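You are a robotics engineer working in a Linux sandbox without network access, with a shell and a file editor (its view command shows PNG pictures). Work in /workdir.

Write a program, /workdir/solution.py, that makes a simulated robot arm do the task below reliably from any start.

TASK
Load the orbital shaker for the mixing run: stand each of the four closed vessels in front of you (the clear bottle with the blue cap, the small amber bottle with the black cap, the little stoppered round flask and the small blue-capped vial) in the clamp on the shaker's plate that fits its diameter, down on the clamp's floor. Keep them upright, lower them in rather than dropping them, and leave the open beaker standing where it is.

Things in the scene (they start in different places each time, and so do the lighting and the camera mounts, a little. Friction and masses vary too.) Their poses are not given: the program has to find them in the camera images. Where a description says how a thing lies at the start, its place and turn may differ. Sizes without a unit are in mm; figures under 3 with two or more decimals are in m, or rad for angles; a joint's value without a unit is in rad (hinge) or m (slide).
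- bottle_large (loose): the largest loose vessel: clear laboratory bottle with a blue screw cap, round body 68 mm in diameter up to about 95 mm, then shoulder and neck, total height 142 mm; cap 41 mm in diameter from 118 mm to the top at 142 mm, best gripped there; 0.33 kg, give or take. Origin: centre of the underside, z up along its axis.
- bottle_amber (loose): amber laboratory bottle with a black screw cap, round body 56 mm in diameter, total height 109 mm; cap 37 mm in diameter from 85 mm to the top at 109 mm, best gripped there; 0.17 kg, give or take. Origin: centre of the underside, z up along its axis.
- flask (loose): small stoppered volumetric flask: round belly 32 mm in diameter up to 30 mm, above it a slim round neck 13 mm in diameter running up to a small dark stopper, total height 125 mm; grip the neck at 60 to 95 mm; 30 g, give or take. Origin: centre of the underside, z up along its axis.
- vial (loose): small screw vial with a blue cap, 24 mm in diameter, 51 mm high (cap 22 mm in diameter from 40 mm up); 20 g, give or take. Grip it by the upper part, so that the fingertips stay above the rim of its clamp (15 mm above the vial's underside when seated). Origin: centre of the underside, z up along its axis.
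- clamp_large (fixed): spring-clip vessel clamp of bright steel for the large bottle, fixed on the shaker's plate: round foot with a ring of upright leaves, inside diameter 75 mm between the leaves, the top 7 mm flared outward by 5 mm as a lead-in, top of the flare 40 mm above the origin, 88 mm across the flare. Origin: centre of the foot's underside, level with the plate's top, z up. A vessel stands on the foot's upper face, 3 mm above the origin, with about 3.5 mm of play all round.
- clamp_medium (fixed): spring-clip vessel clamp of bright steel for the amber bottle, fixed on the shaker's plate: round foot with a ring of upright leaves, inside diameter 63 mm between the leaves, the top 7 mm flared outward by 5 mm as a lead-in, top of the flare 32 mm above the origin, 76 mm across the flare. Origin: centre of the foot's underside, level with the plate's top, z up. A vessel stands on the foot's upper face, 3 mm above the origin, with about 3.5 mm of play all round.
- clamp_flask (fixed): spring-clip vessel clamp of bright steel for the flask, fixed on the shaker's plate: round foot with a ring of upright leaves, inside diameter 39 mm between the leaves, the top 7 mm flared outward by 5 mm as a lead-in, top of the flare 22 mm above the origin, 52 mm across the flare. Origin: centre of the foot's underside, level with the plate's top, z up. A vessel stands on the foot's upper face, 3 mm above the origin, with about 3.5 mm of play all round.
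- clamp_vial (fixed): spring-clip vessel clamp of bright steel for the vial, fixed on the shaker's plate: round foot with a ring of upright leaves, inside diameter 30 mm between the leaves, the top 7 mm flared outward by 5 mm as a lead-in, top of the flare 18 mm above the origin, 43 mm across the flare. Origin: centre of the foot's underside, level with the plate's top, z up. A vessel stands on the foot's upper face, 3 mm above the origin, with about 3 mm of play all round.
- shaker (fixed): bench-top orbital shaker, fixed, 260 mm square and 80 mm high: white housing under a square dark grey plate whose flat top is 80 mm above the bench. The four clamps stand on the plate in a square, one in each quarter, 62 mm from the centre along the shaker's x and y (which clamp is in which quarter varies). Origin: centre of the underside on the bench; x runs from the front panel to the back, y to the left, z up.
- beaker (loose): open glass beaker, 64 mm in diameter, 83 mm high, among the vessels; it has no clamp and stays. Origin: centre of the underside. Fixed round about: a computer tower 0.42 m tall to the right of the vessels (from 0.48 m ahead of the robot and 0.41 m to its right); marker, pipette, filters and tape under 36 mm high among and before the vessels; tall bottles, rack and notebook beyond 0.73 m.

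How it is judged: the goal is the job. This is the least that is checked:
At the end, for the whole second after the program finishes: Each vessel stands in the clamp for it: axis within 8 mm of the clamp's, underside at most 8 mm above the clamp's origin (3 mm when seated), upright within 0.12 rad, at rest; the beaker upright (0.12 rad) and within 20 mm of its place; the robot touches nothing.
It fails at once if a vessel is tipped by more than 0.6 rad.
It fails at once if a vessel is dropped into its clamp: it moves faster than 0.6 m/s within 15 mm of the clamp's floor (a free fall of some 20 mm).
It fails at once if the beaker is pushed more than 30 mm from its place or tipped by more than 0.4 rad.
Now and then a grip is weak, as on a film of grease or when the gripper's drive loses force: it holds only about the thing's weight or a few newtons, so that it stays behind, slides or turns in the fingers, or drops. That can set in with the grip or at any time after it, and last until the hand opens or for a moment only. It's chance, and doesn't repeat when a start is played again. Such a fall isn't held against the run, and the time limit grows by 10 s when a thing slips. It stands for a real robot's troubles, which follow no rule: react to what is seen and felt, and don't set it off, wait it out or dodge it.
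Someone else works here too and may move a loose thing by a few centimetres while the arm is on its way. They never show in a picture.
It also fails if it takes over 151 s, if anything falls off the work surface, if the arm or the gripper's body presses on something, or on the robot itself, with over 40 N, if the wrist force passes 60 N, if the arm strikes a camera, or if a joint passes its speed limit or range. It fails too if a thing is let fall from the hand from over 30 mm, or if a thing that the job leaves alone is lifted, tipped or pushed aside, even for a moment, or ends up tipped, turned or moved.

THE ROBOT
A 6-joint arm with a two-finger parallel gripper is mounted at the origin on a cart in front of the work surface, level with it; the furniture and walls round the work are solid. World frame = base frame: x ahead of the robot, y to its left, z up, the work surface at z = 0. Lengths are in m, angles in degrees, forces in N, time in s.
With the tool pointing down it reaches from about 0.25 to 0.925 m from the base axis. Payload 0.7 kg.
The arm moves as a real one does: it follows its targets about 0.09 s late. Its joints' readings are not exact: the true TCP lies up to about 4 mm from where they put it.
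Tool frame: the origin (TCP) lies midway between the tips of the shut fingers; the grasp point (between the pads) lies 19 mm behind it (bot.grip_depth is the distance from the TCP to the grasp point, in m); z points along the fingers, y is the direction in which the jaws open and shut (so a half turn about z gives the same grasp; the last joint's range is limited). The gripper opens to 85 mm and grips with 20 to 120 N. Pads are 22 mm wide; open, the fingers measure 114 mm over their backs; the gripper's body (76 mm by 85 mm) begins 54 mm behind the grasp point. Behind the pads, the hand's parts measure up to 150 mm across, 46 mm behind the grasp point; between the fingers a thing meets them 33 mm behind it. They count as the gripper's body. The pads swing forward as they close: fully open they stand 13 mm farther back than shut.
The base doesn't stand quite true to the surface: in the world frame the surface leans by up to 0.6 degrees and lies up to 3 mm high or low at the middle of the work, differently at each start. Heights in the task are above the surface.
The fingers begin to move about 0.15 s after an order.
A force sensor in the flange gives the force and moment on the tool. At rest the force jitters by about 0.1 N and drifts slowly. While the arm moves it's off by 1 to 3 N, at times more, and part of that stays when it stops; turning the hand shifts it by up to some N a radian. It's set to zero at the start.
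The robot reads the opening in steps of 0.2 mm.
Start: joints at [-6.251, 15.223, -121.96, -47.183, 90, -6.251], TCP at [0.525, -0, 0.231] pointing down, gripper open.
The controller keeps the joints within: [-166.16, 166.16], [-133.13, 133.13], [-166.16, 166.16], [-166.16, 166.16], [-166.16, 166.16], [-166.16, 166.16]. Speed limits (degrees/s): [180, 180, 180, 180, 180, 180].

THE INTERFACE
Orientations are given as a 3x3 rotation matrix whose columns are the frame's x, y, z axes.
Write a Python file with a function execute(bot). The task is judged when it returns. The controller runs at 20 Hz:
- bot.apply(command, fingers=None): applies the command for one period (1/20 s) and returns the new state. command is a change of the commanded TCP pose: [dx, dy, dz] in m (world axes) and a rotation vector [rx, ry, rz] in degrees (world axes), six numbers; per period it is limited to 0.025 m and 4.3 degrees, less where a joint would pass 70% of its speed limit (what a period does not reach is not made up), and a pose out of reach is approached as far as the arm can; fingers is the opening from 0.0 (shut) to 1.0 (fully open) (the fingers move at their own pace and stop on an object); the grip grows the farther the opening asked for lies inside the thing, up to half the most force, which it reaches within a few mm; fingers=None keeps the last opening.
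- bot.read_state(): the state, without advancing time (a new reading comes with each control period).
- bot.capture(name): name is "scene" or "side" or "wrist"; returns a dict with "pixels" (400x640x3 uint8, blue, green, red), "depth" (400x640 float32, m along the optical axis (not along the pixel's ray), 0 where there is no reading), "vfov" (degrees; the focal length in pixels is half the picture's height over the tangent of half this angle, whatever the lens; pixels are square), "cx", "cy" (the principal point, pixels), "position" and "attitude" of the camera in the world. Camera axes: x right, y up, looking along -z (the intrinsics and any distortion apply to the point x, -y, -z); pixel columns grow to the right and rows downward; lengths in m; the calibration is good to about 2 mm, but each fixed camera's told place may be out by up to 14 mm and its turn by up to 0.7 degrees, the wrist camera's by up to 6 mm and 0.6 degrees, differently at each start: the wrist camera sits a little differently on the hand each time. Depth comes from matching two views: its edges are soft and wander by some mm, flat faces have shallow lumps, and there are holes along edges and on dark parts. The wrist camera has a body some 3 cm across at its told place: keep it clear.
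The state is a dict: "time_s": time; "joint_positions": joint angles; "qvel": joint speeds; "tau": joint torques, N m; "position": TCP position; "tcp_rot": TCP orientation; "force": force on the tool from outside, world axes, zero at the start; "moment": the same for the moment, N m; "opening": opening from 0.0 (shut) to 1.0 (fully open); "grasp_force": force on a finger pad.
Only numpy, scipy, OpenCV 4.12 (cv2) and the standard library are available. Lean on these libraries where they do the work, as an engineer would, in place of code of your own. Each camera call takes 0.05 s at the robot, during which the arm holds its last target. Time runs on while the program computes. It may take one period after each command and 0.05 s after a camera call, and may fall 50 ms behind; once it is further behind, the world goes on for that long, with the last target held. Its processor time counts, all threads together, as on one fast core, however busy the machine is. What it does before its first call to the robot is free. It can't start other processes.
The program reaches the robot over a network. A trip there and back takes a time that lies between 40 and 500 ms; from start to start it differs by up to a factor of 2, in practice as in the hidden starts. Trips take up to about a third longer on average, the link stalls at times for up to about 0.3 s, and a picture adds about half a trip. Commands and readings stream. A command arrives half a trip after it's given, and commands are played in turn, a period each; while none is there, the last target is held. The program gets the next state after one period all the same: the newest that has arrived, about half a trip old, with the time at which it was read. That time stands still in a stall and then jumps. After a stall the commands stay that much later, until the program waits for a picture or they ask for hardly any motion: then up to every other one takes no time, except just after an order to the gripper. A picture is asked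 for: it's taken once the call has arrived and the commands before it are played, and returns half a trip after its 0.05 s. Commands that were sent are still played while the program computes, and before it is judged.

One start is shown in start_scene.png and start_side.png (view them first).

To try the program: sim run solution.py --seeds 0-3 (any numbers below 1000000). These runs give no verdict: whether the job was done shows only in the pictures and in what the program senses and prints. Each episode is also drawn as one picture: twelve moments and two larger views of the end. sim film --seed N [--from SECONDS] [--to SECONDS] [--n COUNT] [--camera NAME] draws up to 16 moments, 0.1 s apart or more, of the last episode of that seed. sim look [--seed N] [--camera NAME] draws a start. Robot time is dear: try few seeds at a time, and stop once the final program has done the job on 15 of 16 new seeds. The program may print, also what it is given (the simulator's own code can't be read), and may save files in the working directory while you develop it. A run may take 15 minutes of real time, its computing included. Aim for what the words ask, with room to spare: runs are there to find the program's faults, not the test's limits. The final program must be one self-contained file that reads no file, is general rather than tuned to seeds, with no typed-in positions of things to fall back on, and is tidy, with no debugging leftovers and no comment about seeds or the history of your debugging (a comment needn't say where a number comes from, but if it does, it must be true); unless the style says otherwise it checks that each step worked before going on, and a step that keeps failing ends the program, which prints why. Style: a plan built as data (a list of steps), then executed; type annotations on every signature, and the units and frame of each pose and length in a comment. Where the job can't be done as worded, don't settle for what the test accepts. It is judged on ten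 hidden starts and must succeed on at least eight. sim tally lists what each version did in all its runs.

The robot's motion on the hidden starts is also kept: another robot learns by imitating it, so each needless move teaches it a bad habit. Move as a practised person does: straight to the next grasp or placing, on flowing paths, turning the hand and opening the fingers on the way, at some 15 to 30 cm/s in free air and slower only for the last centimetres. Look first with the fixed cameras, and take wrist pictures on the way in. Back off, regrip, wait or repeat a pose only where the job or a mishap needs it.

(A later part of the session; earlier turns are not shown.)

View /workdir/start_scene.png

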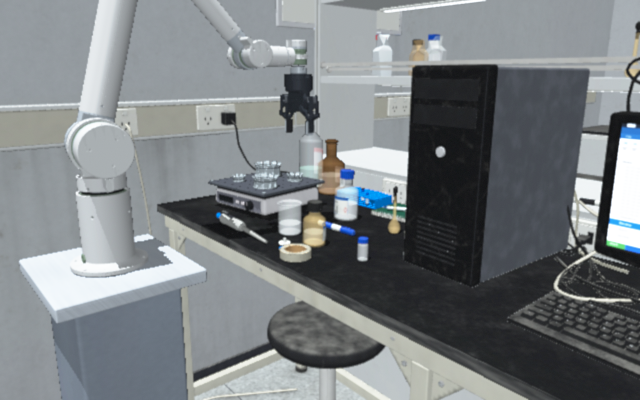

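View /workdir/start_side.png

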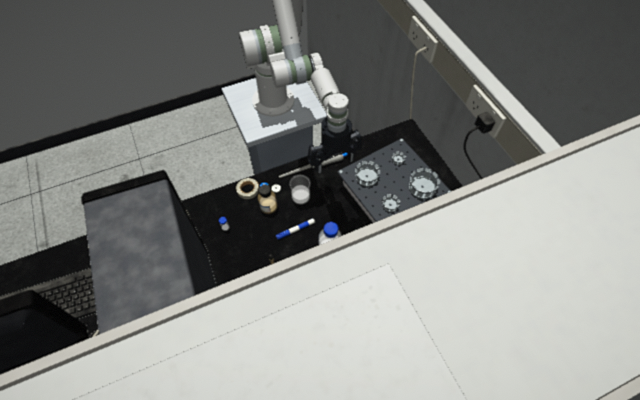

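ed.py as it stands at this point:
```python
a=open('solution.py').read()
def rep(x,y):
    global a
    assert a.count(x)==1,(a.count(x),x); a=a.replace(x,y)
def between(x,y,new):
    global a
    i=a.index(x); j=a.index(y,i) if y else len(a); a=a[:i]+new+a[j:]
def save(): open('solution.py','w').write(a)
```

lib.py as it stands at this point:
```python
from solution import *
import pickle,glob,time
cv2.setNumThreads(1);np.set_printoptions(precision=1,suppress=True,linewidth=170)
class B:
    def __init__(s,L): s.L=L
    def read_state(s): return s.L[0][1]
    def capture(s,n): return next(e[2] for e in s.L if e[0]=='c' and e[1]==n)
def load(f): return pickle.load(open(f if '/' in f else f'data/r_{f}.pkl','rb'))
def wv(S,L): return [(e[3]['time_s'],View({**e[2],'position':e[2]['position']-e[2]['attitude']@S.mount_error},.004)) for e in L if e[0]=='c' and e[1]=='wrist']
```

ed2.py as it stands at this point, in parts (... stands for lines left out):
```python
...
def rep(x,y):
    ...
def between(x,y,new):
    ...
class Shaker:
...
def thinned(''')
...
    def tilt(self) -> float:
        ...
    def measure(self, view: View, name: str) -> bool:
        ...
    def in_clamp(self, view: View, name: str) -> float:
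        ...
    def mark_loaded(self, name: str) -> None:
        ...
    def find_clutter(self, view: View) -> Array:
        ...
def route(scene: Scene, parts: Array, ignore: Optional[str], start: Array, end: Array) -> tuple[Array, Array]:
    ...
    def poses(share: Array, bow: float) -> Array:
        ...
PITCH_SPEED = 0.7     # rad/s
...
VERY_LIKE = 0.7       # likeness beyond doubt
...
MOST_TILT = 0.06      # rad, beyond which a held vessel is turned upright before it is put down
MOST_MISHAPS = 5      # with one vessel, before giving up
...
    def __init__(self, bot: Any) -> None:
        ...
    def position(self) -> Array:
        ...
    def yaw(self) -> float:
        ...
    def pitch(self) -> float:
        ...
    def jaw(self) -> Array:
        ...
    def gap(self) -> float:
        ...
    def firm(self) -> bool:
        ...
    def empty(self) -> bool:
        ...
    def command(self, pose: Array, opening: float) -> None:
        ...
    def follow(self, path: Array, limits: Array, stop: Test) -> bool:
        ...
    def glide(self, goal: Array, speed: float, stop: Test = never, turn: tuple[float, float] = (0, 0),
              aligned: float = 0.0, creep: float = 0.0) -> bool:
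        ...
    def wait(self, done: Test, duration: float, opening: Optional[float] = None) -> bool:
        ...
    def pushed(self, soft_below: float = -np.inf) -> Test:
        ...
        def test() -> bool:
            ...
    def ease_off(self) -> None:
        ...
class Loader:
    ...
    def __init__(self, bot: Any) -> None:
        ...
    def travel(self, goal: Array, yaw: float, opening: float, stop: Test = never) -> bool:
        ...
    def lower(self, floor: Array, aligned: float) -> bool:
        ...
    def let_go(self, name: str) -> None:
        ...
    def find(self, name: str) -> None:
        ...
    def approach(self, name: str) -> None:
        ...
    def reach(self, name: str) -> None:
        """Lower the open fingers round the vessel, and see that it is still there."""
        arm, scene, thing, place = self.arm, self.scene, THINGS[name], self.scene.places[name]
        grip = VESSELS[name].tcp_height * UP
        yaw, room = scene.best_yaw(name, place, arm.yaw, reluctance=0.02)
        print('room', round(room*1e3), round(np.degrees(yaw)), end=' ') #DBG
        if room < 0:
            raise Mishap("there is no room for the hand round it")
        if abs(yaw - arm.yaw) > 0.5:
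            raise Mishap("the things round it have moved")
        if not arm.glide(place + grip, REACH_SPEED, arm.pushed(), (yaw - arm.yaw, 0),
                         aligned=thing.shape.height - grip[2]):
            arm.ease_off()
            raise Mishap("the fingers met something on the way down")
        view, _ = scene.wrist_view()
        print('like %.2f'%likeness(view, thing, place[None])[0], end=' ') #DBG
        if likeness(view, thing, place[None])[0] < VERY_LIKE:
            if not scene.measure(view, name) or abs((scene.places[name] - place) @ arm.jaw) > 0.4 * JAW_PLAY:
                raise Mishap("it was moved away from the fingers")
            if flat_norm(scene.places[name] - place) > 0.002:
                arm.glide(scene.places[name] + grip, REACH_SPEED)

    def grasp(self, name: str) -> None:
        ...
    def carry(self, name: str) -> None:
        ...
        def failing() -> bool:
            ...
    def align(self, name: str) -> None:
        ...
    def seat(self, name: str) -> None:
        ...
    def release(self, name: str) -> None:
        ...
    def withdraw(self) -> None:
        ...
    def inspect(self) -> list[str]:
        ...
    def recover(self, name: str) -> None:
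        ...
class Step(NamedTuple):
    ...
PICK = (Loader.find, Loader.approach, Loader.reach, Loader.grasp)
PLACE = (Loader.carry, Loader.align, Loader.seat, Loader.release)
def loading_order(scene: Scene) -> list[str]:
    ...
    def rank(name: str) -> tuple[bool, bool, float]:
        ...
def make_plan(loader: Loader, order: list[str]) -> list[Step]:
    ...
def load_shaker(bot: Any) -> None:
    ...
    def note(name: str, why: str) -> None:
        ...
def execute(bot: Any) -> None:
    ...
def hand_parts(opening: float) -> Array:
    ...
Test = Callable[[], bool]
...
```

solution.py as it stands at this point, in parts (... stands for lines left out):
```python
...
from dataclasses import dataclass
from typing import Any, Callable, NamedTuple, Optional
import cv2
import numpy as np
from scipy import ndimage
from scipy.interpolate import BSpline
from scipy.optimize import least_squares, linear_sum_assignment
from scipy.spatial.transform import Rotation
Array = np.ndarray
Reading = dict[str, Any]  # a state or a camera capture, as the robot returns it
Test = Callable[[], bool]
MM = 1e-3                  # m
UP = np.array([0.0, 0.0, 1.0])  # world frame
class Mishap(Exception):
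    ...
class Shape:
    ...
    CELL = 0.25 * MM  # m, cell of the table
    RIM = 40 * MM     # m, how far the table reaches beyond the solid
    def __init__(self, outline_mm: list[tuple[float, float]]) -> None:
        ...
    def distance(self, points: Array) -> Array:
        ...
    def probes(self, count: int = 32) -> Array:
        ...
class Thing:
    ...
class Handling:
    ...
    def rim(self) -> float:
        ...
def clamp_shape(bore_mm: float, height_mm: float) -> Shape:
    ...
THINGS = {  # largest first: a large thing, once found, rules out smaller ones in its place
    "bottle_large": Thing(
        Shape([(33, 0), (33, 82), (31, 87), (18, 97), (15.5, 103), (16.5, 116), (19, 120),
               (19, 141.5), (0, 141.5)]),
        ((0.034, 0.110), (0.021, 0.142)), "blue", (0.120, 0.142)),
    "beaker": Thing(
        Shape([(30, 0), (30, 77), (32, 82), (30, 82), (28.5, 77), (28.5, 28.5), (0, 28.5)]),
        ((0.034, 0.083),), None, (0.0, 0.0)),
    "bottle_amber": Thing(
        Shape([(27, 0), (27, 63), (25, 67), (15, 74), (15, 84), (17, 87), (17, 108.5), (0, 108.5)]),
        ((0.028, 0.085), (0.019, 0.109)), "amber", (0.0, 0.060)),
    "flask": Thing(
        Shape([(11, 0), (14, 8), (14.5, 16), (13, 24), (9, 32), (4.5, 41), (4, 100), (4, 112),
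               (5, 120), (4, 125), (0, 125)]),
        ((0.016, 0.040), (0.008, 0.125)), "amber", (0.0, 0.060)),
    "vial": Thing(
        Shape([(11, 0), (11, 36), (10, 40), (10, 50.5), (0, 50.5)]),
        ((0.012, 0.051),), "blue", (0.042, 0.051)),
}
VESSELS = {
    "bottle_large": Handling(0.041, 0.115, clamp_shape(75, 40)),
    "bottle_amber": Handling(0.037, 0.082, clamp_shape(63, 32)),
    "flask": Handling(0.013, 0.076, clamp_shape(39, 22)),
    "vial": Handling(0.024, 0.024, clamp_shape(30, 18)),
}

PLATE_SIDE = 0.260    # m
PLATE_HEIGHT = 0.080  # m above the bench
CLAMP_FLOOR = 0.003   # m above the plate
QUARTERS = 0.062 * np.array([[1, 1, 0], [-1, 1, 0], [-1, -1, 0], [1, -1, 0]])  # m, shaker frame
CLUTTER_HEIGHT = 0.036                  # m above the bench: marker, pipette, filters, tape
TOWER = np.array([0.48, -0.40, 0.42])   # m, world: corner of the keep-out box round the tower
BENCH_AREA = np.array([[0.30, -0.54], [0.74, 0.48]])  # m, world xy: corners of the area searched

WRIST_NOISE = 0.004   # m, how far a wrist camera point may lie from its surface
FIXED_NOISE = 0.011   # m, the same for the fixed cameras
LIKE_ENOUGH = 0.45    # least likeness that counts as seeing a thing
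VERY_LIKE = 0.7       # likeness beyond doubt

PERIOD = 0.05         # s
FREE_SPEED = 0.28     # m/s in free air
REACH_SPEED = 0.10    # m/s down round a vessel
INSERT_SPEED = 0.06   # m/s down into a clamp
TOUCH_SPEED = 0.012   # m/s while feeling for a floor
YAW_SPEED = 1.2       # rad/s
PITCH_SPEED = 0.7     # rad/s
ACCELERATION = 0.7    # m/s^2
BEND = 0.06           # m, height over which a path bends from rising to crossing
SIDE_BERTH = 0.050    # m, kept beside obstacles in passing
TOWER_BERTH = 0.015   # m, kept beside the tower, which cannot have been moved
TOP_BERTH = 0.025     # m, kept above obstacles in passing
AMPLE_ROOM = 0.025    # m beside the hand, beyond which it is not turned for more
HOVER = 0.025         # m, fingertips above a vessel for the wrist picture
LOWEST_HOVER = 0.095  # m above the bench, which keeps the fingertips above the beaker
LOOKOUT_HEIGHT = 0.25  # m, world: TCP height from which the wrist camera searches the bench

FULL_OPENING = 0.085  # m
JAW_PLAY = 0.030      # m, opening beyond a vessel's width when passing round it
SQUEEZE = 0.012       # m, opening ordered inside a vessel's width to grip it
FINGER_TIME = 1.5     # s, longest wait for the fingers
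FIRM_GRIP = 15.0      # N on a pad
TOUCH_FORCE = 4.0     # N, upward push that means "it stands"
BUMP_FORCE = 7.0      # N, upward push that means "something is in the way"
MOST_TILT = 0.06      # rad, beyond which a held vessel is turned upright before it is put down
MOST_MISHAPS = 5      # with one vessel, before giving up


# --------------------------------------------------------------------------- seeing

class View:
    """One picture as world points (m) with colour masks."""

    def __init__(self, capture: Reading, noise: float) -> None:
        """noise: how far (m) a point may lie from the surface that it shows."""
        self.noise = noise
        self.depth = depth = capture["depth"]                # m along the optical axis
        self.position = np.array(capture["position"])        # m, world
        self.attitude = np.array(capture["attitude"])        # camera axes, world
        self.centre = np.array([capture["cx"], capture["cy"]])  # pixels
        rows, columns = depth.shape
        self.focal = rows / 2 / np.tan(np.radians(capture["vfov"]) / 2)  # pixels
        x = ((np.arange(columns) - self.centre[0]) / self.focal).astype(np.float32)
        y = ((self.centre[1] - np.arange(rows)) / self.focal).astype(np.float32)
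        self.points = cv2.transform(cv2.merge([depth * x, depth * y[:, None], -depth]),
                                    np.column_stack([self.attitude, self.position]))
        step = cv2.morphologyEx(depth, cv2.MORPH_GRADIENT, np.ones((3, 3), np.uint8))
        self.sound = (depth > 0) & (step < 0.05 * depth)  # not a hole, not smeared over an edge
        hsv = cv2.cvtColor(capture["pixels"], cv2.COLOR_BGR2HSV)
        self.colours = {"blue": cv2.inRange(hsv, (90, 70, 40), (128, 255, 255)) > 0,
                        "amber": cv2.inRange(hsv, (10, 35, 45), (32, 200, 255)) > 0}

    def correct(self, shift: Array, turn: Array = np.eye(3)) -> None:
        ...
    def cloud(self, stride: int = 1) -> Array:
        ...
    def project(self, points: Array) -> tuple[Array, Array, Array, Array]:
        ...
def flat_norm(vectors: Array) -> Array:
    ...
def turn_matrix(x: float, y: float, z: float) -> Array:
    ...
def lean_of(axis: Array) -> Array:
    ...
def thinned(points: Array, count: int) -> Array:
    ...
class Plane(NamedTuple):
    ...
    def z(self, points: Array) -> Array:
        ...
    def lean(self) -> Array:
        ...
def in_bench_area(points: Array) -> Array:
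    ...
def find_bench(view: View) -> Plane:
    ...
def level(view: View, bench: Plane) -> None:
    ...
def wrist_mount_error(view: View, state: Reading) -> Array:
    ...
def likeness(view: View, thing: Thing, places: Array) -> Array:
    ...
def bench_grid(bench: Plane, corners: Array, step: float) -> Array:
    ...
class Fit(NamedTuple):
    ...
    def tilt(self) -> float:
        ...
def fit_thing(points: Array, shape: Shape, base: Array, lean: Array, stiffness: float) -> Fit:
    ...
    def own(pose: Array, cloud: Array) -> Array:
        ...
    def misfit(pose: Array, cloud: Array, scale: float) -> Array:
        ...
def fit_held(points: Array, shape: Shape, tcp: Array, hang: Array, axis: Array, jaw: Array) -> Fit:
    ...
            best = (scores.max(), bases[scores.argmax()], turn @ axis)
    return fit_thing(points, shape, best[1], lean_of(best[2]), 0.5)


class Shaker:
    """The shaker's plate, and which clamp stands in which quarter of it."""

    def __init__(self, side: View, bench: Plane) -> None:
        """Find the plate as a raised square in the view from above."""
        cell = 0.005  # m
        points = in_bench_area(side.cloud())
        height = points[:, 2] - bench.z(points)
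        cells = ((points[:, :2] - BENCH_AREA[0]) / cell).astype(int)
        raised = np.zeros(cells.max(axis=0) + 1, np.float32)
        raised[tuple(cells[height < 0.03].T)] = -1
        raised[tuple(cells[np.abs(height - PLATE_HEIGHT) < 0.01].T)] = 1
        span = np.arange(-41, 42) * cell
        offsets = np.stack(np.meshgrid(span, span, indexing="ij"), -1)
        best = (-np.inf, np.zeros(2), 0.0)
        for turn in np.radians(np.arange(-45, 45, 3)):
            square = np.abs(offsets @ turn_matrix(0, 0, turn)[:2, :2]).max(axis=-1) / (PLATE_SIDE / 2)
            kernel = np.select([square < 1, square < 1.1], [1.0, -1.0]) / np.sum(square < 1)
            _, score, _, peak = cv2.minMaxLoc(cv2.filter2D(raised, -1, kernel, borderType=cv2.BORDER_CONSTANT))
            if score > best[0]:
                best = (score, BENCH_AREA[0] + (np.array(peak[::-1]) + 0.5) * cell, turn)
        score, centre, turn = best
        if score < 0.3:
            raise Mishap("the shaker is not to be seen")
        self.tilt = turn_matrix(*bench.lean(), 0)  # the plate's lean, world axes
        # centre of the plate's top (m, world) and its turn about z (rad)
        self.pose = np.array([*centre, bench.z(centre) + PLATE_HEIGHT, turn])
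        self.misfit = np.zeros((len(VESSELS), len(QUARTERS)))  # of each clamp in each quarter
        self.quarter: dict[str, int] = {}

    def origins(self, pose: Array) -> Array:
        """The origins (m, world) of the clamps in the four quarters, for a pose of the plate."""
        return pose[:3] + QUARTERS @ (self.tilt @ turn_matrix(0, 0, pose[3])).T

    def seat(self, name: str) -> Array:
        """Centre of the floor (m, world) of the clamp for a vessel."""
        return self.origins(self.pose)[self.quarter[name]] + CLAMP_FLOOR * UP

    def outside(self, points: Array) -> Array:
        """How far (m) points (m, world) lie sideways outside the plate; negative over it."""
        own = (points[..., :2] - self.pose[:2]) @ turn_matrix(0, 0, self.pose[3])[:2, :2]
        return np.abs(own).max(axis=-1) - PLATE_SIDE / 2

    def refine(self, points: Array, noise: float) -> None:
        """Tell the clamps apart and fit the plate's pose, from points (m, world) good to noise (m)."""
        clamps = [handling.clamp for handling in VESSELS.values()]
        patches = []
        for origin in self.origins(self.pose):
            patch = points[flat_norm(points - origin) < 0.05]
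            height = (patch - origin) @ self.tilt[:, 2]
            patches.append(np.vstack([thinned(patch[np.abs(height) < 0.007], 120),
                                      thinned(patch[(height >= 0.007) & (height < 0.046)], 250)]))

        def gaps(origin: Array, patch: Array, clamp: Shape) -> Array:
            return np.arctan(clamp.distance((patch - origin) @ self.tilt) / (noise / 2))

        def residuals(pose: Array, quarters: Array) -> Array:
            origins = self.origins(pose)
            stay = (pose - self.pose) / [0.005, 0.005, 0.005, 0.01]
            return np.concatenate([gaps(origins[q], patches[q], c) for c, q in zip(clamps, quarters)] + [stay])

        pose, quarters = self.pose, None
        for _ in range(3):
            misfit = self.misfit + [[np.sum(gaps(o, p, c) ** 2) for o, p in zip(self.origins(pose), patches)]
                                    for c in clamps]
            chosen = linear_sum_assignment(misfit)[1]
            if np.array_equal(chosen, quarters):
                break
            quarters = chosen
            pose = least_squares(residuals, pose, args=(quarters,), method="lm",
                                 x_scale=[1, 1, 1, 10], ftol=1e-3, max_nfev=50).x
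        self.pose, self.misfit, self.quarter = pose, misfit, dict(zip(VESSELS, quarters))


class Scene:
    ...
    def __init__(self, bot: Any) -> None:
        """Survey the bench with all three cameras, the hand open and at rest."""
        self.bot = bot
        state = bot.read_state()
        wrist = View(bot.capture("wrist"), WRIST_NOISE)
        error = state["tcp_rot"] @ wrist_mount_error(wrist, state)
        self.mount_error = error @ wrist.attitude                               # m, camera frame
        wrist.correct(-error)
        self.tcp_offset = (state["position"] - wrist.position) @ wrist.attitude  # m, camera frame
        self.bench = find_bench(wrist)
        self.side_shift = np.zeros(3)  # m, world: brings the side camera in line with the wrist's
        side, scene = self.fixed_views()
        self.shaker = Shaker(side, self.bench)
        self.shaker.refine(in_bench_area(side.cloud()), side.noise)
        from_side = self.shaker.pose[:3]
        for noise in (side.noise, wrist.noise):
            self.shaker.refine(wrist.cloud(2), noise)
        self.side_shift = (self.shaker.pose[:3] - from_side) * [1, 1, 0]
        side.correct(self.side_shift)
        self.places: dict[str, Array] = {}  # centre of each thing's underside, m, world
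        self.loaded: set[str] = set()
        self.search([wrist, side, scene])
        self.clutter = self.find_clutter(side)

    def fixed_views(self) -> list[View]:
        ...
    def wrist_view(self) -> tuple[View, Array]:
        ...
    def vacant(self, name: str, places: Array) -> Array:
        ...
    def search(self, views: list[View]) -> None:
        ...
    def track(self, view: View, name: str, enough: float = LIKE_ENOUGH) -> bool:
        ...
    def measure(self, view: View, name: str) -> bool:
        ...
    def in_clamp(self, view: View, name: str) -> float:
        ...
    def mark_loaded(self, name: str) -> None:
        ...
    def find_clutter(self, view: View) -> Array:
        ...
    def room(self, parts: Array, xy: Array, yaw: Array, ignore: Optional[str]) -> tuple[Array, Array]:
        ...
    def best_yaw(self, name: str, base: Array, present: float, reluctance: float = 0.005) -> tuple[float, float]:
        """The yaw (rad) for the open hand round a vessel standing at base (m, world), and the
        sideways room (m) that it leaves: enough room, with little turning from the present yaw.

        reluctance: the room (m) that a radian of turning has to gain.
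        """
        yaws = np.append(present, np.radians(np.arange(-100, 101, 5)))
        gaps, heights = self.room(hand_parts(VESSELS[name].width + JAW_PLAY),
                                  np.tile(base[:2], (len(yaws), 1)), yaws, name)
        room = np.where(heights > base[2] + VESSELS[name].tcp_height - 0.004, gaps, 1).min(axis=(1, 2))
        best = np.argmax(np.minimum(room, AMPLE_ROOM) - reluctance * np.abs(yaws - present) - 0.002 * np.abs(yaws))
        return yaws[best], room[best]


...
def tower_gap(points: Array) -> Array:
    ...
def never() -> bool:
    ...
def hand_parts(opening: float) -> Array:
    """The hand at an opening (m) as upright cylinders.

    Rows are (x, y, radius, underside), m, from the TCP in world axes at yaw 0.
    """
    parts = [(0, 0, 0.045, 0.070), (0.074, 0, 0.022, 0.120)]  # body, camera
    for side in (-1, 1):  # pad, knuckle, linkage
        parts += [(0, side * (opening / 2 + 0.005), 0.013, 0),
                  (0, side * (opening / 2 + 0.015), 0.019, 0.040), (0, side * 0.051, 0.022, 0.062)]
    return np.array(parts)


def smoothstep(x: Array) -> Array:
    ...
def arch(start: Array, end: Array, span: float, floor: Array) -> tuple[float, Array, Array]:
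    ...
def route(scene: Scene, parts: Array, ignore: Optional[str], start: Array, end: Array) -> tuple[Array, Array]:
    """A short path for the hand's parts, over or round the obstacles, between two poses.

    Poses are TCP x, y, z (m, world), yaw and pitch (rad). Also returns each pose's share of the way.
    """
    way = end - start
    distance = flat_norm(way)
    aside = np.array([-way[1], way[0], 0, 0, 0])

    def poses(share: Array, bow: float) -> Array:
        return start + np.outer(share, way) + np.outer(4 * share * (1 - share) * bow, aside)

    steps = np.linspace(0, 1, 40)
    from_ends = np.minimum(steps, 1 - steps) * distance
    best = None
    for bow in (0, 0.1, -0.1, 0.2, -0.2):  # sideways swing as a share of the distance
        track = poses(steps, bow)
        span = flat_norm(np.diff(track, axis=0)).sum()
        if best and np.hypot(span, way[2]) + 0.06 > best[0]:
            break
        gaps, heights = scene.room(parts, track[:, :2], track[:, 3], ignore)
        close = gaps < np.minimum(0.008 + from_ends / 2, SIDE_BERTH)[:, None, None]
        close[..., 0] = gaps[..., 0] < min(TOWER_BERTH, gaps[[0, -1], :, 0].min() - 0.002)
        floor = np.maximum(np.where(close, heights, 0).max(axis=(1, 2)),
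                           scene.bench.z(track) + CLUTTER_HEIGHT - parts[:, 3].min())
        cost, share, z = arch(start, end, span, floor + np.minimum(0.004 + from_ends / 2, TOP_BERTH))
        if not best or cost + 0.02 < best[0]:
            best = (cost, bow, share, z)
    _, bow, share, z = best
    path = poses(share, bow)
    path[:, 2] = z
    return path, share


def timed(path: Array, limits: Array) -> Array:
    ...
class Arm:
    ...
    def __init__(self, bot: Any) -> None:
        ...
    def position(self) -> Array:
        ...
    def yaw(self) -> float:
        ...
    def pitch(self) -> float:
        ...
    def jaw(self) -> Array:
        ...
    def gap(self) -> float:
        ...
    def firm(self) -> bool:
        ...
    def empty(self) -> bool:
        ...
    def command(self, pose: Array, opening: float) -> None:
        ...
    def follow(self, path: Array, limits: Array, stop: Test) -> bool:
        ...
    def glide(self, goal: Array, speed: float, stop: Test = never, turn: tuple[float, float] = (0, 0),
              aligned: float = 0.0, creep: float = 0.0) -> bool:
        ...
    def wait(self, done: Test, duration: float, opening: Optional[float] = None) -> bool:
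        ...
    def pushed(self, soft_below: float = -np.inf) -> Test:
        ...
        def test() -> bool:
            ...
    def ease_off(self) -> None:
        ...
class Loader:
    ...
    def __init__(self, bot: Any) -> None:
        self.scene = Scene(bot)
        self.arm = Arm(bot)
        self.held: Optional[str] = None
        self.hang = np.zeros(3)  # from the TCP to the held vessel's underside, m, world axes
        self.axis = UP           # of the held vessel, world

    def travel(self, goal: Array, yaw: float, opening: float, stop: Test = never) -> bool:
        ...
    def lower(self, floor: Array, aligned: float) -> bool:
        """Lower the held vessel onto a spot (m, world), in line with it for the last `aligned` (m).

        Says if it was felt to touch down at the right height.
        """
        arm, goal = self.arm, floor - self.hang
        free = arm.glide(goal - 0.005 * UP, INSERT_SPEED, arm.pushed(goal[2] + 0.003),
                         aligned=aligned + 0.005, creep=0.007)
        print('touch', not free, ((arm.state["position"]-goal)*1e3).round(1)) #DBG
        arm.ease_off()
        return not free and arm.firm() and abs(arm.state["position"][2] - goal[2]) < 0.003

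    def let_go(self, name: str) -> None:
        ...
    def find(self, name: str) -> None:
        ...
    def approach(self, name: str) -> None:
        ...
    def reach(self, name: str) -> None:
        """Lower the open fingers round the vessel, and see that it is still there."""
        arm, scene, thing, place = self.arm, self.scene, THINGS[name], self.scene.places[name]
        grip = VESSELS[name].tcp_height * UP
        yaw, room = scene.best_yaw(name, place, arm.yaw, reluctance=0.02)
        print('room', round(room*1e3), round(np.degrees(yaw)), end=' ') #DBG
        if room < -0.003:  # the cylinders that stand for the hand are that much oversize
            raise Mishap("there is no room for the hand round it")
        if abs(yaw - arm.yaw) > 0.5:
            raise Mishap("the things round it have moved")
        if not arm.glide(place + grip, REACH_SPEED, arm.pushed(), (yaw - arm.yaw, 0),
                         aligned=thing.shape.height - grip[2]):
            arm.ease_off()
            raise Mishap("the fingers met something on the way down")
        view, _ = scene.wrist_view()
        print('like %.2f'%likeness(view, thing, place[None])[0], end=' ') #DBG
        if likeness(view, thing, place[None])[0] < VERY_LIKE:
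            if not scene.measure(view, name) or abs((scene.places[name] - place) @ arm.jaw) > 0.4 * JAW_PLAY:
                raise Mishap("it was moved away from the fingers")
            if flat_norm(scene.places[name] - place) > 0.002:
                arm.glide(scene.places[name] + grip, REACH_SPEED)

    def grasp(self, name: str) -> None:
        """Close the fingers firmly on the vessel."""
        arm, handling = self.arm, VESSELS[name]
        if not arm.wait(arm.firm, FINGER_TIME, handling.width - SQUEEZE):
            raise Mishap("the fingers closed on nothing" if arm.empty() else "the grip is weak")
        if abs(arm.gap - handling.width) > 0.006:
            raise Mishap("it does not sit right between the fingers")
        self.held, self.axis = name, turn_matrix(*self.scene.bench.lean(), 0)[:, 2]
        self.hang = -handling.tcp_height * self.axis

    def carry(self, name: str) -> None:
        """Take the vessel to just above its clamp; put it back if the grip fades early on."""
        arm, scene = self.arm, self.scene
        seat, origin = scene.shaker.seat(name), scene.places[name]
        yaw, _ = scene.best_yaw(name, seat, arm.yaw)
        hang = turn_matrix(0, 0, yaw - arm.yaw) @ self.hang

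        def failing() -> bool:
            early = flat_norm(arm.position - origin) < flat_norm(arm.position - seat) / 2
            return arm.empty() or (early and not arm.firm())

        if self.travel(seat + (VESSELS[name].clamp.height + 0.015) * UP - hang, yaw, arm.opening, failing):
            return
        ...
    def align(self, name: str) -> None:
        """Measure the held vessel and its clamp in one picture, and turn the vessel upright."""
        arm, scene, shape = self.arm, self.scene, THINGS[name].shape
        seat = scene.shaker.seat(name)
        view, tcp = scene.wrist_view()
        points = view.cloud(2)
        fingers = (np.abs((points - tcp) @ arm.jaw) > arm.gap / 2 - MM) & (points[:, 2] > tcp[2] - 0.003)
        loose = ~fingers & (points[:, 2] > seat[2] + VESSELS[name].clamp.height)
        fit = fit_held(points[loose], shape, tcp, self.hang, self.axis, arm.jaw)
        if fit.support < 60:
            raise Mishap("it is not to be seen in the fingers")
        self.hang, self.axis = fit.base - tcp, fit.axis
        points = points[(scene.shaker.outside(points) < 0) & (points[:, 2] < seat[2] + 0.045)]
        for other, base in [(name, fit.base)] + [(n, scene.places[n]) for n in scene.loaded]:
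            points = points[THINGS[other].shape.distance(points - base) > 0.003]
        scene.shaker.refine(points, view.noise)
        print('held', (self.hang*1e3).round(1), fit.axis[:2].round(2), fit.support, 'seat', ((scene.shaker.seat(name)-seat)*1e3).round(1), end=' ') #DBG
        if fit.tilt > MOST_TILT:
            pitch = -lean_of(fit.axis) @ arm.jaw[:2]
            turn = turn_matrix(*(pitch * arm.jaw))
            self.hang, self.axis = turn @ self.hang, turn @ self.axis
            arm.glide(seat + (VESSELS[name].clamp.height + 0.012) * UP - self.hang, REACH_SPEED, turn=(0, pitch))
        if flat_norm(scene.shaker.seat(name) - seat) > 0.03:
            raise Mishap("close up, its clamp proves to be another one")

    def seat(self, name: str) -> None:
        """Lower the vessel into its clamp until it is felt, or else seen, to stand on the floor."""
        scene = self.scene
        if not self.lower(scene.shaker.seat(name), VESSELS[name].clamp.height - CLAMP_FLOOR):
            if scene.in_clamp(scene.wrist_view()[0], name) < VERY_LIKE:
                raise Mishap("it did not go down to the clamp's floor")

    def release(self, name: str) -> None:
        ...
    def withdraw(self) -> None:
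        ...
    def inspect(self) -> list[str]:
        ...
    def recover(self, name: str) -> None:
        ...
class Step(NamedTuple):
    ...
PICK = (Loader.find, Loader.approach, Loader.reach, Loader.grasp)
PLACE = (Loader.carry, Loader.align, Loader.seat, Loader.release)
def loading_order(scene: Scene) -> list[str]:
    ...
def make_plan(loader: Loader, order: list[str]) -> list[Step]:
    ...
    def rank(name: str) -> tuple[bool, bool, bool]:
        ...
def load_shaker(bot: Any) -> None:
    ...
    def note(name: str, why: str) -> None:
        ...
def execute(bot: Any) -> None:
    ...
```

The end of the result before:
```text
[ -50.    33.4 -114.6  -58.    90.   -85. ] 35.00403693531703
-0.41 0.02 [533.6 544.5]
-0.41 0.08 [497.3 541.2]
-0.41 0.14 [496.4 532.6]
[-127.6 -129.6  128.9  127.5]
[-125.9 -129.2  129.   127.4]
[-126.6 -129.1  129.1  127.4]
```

```bash
cd /workdir; python3 - <<'E'
from ed import *
between('    def __init__(self, side: View','    def origins','''    def __init__(self, side: View, bench: Plane) -> None:
        """Find the shaker anywhere on the bench in the view from above."""
        self.bench = bench
        self.tilt = turn_matrix(*bench.lean(), 0)  # the plate's lean, world axes
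        # centre of the plate's top (m, world) and its turn about z (rad)
        self.pose = np.array([*BENCH_AREA.mean(axis=0), 0, 0])
        self.misfit = np.zeros((len(VESSELS), len(QUARTERS)))  # of each clamp in each quarter
        self.quarter: dict[str, int] = {}
        if self.locate(side, np.pi / 4) < 0.3:
            raise Mishap("the shaker is not to be seen")
        self.refine(in_bench_area(side.cloud()), side.noise)

    def locate(self, view: View, swing: float) -> float:
        """Match the plate's square to a view, within swing (rad) of its present turn.

        Along edges that the view does not show, it stays put. Returns about the share of it seen.
        """
        cell = 0.005  # m
        grid = bench_grid(self.bench, BENCH_AREA, cell) + PLATE_HEIGHT * UP
        row, column, _, framed = view.project(grid)
        above = view.points[row, column, 2] - grid[..., 2]
        solid = np.select([above < -0.02, above < 0.045], [-1.0, 1.0]) * (framed & (view.depth[row, column] > 0))
        stay = 0.1 * flat_norm(grid - self.pose[:3])
        offsets = np.moveaxis(np.mgrid[-41:42, -41:42], 0, -1) * cell
        best = (-np.inf, self.pose)
        for turn in self.pose[3] + np.arange(-swing, swing + 0.01, 0.04):
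            square = np.abs(offsets @ turn_matrix(0, 0, turn)[:2, :2]).max(axis=-1) / (PLATE_SIDE / 2)
            kernel = np.interp(square, [0.98, 1.02, 1.1, 1.12], [1, -1, -1, 0]) * (cell / PLATE_SIDE) ** 2
            scores = cv2.filter2D(solid, -1, kernel, borderType=cv2.BORDER_CONSTANT) - stay
            if scores.max() > best[0]:
                best = (scores.max(), np.append(grid.reshape(-1, 3)[scores.argmax()], turn))
        score, self.pose = best
        return score

''')
rep('''noise: float) -> None:
        """Tell the clamps apart and fit the plate's pose, from points (m, world) good to noise (m)."""''',
'''noise: float) -> float:
        """Tell the clamps apart and fit the plate's pose, from points (m, world) good to noise (m).

        Returns the share of the points round the clamps that then lie on them.
        """''')
rep('''dict(zip(VESSELS, quarters))
''','''dict(zip(VESSELS, quarters))
        return np.mean(np.abs(residuals(pose, quarters)) < np.arctan(1))
''')
rep('''        self.shaker.refine(in_bench_area(side.cloud()), side.noise)
        from_side = self.shaker.pose[:3]
''','''        from_side = self.shaker.pose[:3]
        self.shaker.locate(wrist, 0.04)
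''')
rep('''        scene.shaker.refine(points, view.noise)
''','''        agreement = scene.shaker.refine(points, view.noise)
        print('agree %.2f'%agreement, end=' ') #DBG
        if agreement < 0.7:
            scene.shaker.locate(view, 0.12)
            scene.shaker.misfit[:] = 0
            scene.shaker.refine(points, FIXED_NOISE)
            raise Mishap("close up, the clamps are not where they seemed")
''')
rep('[0.48, -0.40, 0.42])   #','[0.485, -0.40, 0.42])  #')
rep('[0.74, 0.48]','[0.77, 0.48]')
rep('(0, 0, 0.045, 0.070)','(0, 0, 0.043, 0.070)')
rep("if room < -0.003:  # the cylinders that stand for the hand are that much oversize","if room < 0:")
rep("yaws = np.append(present, np.radians(np.arange(-100, 101, 5)))",
"""bearing = np.arctan2(base[1], base[0])
        yaws = present + np.radians(np.arange(-360, 361, 5))
        yaws = yaws[np.abs(yaws - bearing) < YAW_RANGE]""")
rep('''PITCH_SPEED =''','''YAW_RANGE = 2.55      # rad to either side of the TCP's bearing, within the last joint's range
PITCH_SPEED =''')
rep('''        best = np.argmax(np.minimum(room, AMPLE_ROOM) - reluctance * np.abs(yaws - present) - 0.002 * np.abs(yaws))''',
'''        worth = np.minimum(room, AMPLE_ROOM) + 2 * np.minimum(room, AMPLE_ROOM / 3)  # the first mm count most
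        best = np.argmax(worth - reluctance * np.abs(yaws - present) - 0.002 * np.abs(yaws - bearing) ** 2)''')
rep('''        return start + np.outer(share, way) + np.outer(4 * share * (1 - share) * bow, aside)''',
'''        along = np.column_stack([share] * 3 + [smoothstep(share)] * 2)
        return start + along * way + np.outer(4 * share * (1 - share) * bow, aside)''')
rep('(0, 0.1, -0.1, 0.2, -0.2)','(0, 0.1, -0.1, 0.22, -0.22)')
rep('''            break
        gaps, heights''','''            break
        if bow and flat_norm(track).min() < NEAREST_REACH:
            continue
        gaps, heights''')
rep('''BEND =''','''NEAREST_REACH = 0.32  # m from the base axis, inside which no path swings
BEND =''')
rep('FIRM_GRIP = 15.0','FIRM_GRIP = 35.0')
rep('''        if abs(arm.gap - handling.width) > 0.006:
''','''        closed = arm.state["time_s"]
        arm.wait(lambda: arm.state["time_s"] > closed, FINGER_TIME)
        self.grip_gap = arm.gap
        if abs(arm.gap - handling.width) > 0.006:
''')
rep('''        self.axis = UP           # of the held vessel, world
''','''        self.axis = UP           # of the held vessel, world
        self.grip_gap = 0.0      # measured opening just after gripping it, m
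''')
between('        def failing()','    def align','''        def secure() -> bool:
            return arm.firm() and arm.gap > self.grip_gap - 0.002

        def failing() -> bool:
            early = flat_norm(arm.position - origin) < min(0.10, flat_norm(arm.position - seat))
            return arm.empty() or (early and not secure())

        if self.travel(seat + (VESSELS[name].clamp.height + 0.015) * UP - hang, yaw, arm.opening, failing):
            return
        if not arm.wait(arm.empty, 0.15):
            if secure():
                raise Mishap("the grip faded for a moment")
            above = np.append((origin - self.hang)[:2], min(arm.position[2], origin[2] - self.hang[2] + 0.025))
            if self.travel(above, arm.yaw, arm.opening, arm.empty):
                self.lower(origin, 0.02)
                self.let_go(name)
                raise Mishap("the grip faded, so it was put back")
        raise Mishap("it slipped out of the fingers")

''')
rep('''                raise Mishap("it did not go down''','''                self.arm.glide(self.arm.position + 0.008 * UP, INSERT_SPEED)
                raise Mishap("it did not go down''')
rep('''        free = arm.glide(goal - 0.005 * UP, INSERT_SPEED, arm.pushed(goal[2] + 0.003),
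''','''        touched = arm.pushed(goal[2] + 0.003)
        free = arm.glide(goal - 0.005 * UP, INSERT_SPEED, lambda: touched() or arm.empty(),
''')
save()
E
cat > t5.py <<'E'
from lib import *
import itertools
def marg(s):
    c=sorted(sum(s.misfit[i,p[i]] for i in range(4)) for p in itertools.permutations(range(4)));return round(c[1]-c[0],1)
for f in sorted(glob.glob('data/r_*')):
    L=load(f);t=time.process_time();S=Scene(B(L));t=time.process_time()-t;W=wv(S,L);p=S.shaker.pose.copy();q=dict(S.shaker.quarter);m=marg(S.shaker)
    n=len(S.places);S.search([W[0][1]])
    w=[w for _,w in W if w.position[1]>.08 and w.position[2]>.26 and S.shaker.outside(w.position+w.attitude@S.tcp_offset)<0]
    if w:
        P=w[0].cloud(2);P=P[flat_norm(P-w[0].position-w[0].attitude@S.tcp_offset)>.035];S.shaker.refine(P,.004);ag=S.shaker.refine(P,.004)
    print(f[7:-4],round(t,2),n,p*1e3,S.side_shift[:2]*1e3,m,(S.shaker.pose-p)*1e3,q==S.shaker.quarter,round(ag,2),round(max(v[0] for v in S.places.values()),2))
E
OMP_NUM_THREADS=1 python3 t5.py
```

```text
15259870 0.45 5 [ 542.3  207.2   83.9 -230.5] [ 2.2 -3. ] 187.0 [ 2.2 -0.4 -2.9 -1. ] True 0.91 0.65
15261660 0.42 5 [ 525.   204.3   79.6 -196.6] [3.6 1.8] 196.6 [-0.8  2.   0.6 -0.2] True 0.95 0.64
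15286287 0.46 5 [536.1 241.2  77.8 232.4] [-7.9  1.5] 279.9 [ 2.1 -2.  -0.9  1.1] True 0.9 0.62
15650002 0.4 5 [551.9 230.7  81.3 -99.6] [5.8 8.6] 14.8 [0. 0. 0. 0.] True 0.9 0.69
15656130 0.41 5 [ 525.   204.3   79.6 -196.6] [3.6 1.8] 196.6 [-0.8  1.8  0.6 -2.8] True 0.95 0.64
15667166 0.44 5 [514.5 204.3  78.4  50.8] [ -6.5 -18.5] 235.4 [ 2.4 -0.2 -1.7  0.3] True 0.93 0.66
15671447 0.43 5 [ 557.   219.4   80.7 -195. ] [ 7.1 11. ] 59.6 [ 2.9 -0.8 -0.8  0.5] True 0.95 0.63
15706758 0.39 5 [537.1 209.6  82.2 -44.7] [  6.5 -19.2] 86.8 [ 2.   0.5 -1.3 -6.6] True 0.96 0.66
15714956 0.42 5 [ 539.2  236.1   82.6 -123.3] [ 8.4 -1.3] 70.3 [ 3.3  0.8 -0.2 -1.5] True 0.96 0.65
15723939 0.37 4 [528.1 239.6  77.4 149.6] [ 1.5 11.2] 297.6 [ 0.7  0.5  1.6 -1.6] True 0.93 0.62
15740271 0.49 5 [556.2 206.4  76.7 151. ] [-9.5  6.7] 166.4 [ 2.7  0.2  0.2 -5.5] True 0.99 0.66
16144609 0.46 5 [ 559.   202.8   82.3 -163.8] [ -1.2 -15.4] 285.3 [ 1.9  1.1 -1.5 -2.1] True 0.92 0.66
16163901 0.51 5 [556.2 206.4  76.7 151. ] [-9.5  6.7] 166.4 [ 2.7  0.2  0.2 -6.4] True 0.98 0.66
16166443 0.45 4 [528.1 239.6  77.4 149.6] [ 1.5 11.2] 297.6 [0.6 0.8 1.5 0.2] True 0.94 0.62
16190721 0.45 5 [ 516.4  215.2   73.  -224.1] [-2.9 15.5] 139.1 [ 1.6  0.2  2.  -4.9] True 0.9 0.77
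16192856 0.41 5 [552.8 212.3  77.9 193.3] [1.7 3.9] 94.1 [ 1.2 -1.4 -1.1 -2.6] True 0.98 0.66
16206785 0.35 5 [ 523.2  240.3   80.3 -148.2] [10.7 -8.9] 129.6 [ 0.7  0.6 -1.8 -7.4] True 0.99 0.71
16214707 0.4 5 [ 556.2  234.2   78.3 -113.1] [-6.   6.8] 15.5 [0.3 0.  1.4 3.2] True 0.97 0.65
16253283 0.4 5 [554.  198.1  81.3 -56.7] [6.7 7.8] 247.0 [ 0.8  0.6  1.2 -5.8] True 0.94 0.65
16262323 0.39 5 [539.9 213.7  80.1 -71.2] [ 6.8 11.1] 177.9 [0.3 0.6 0.7 2.3] True 0.97 0.72
16266106 0.45 5 [ 544.4  233.2   78.7 -223.5] [ 3.6 -5.9] 80.4 [ 1.2 -0.4 -1.  -2.9] True 0.94 0.62
```

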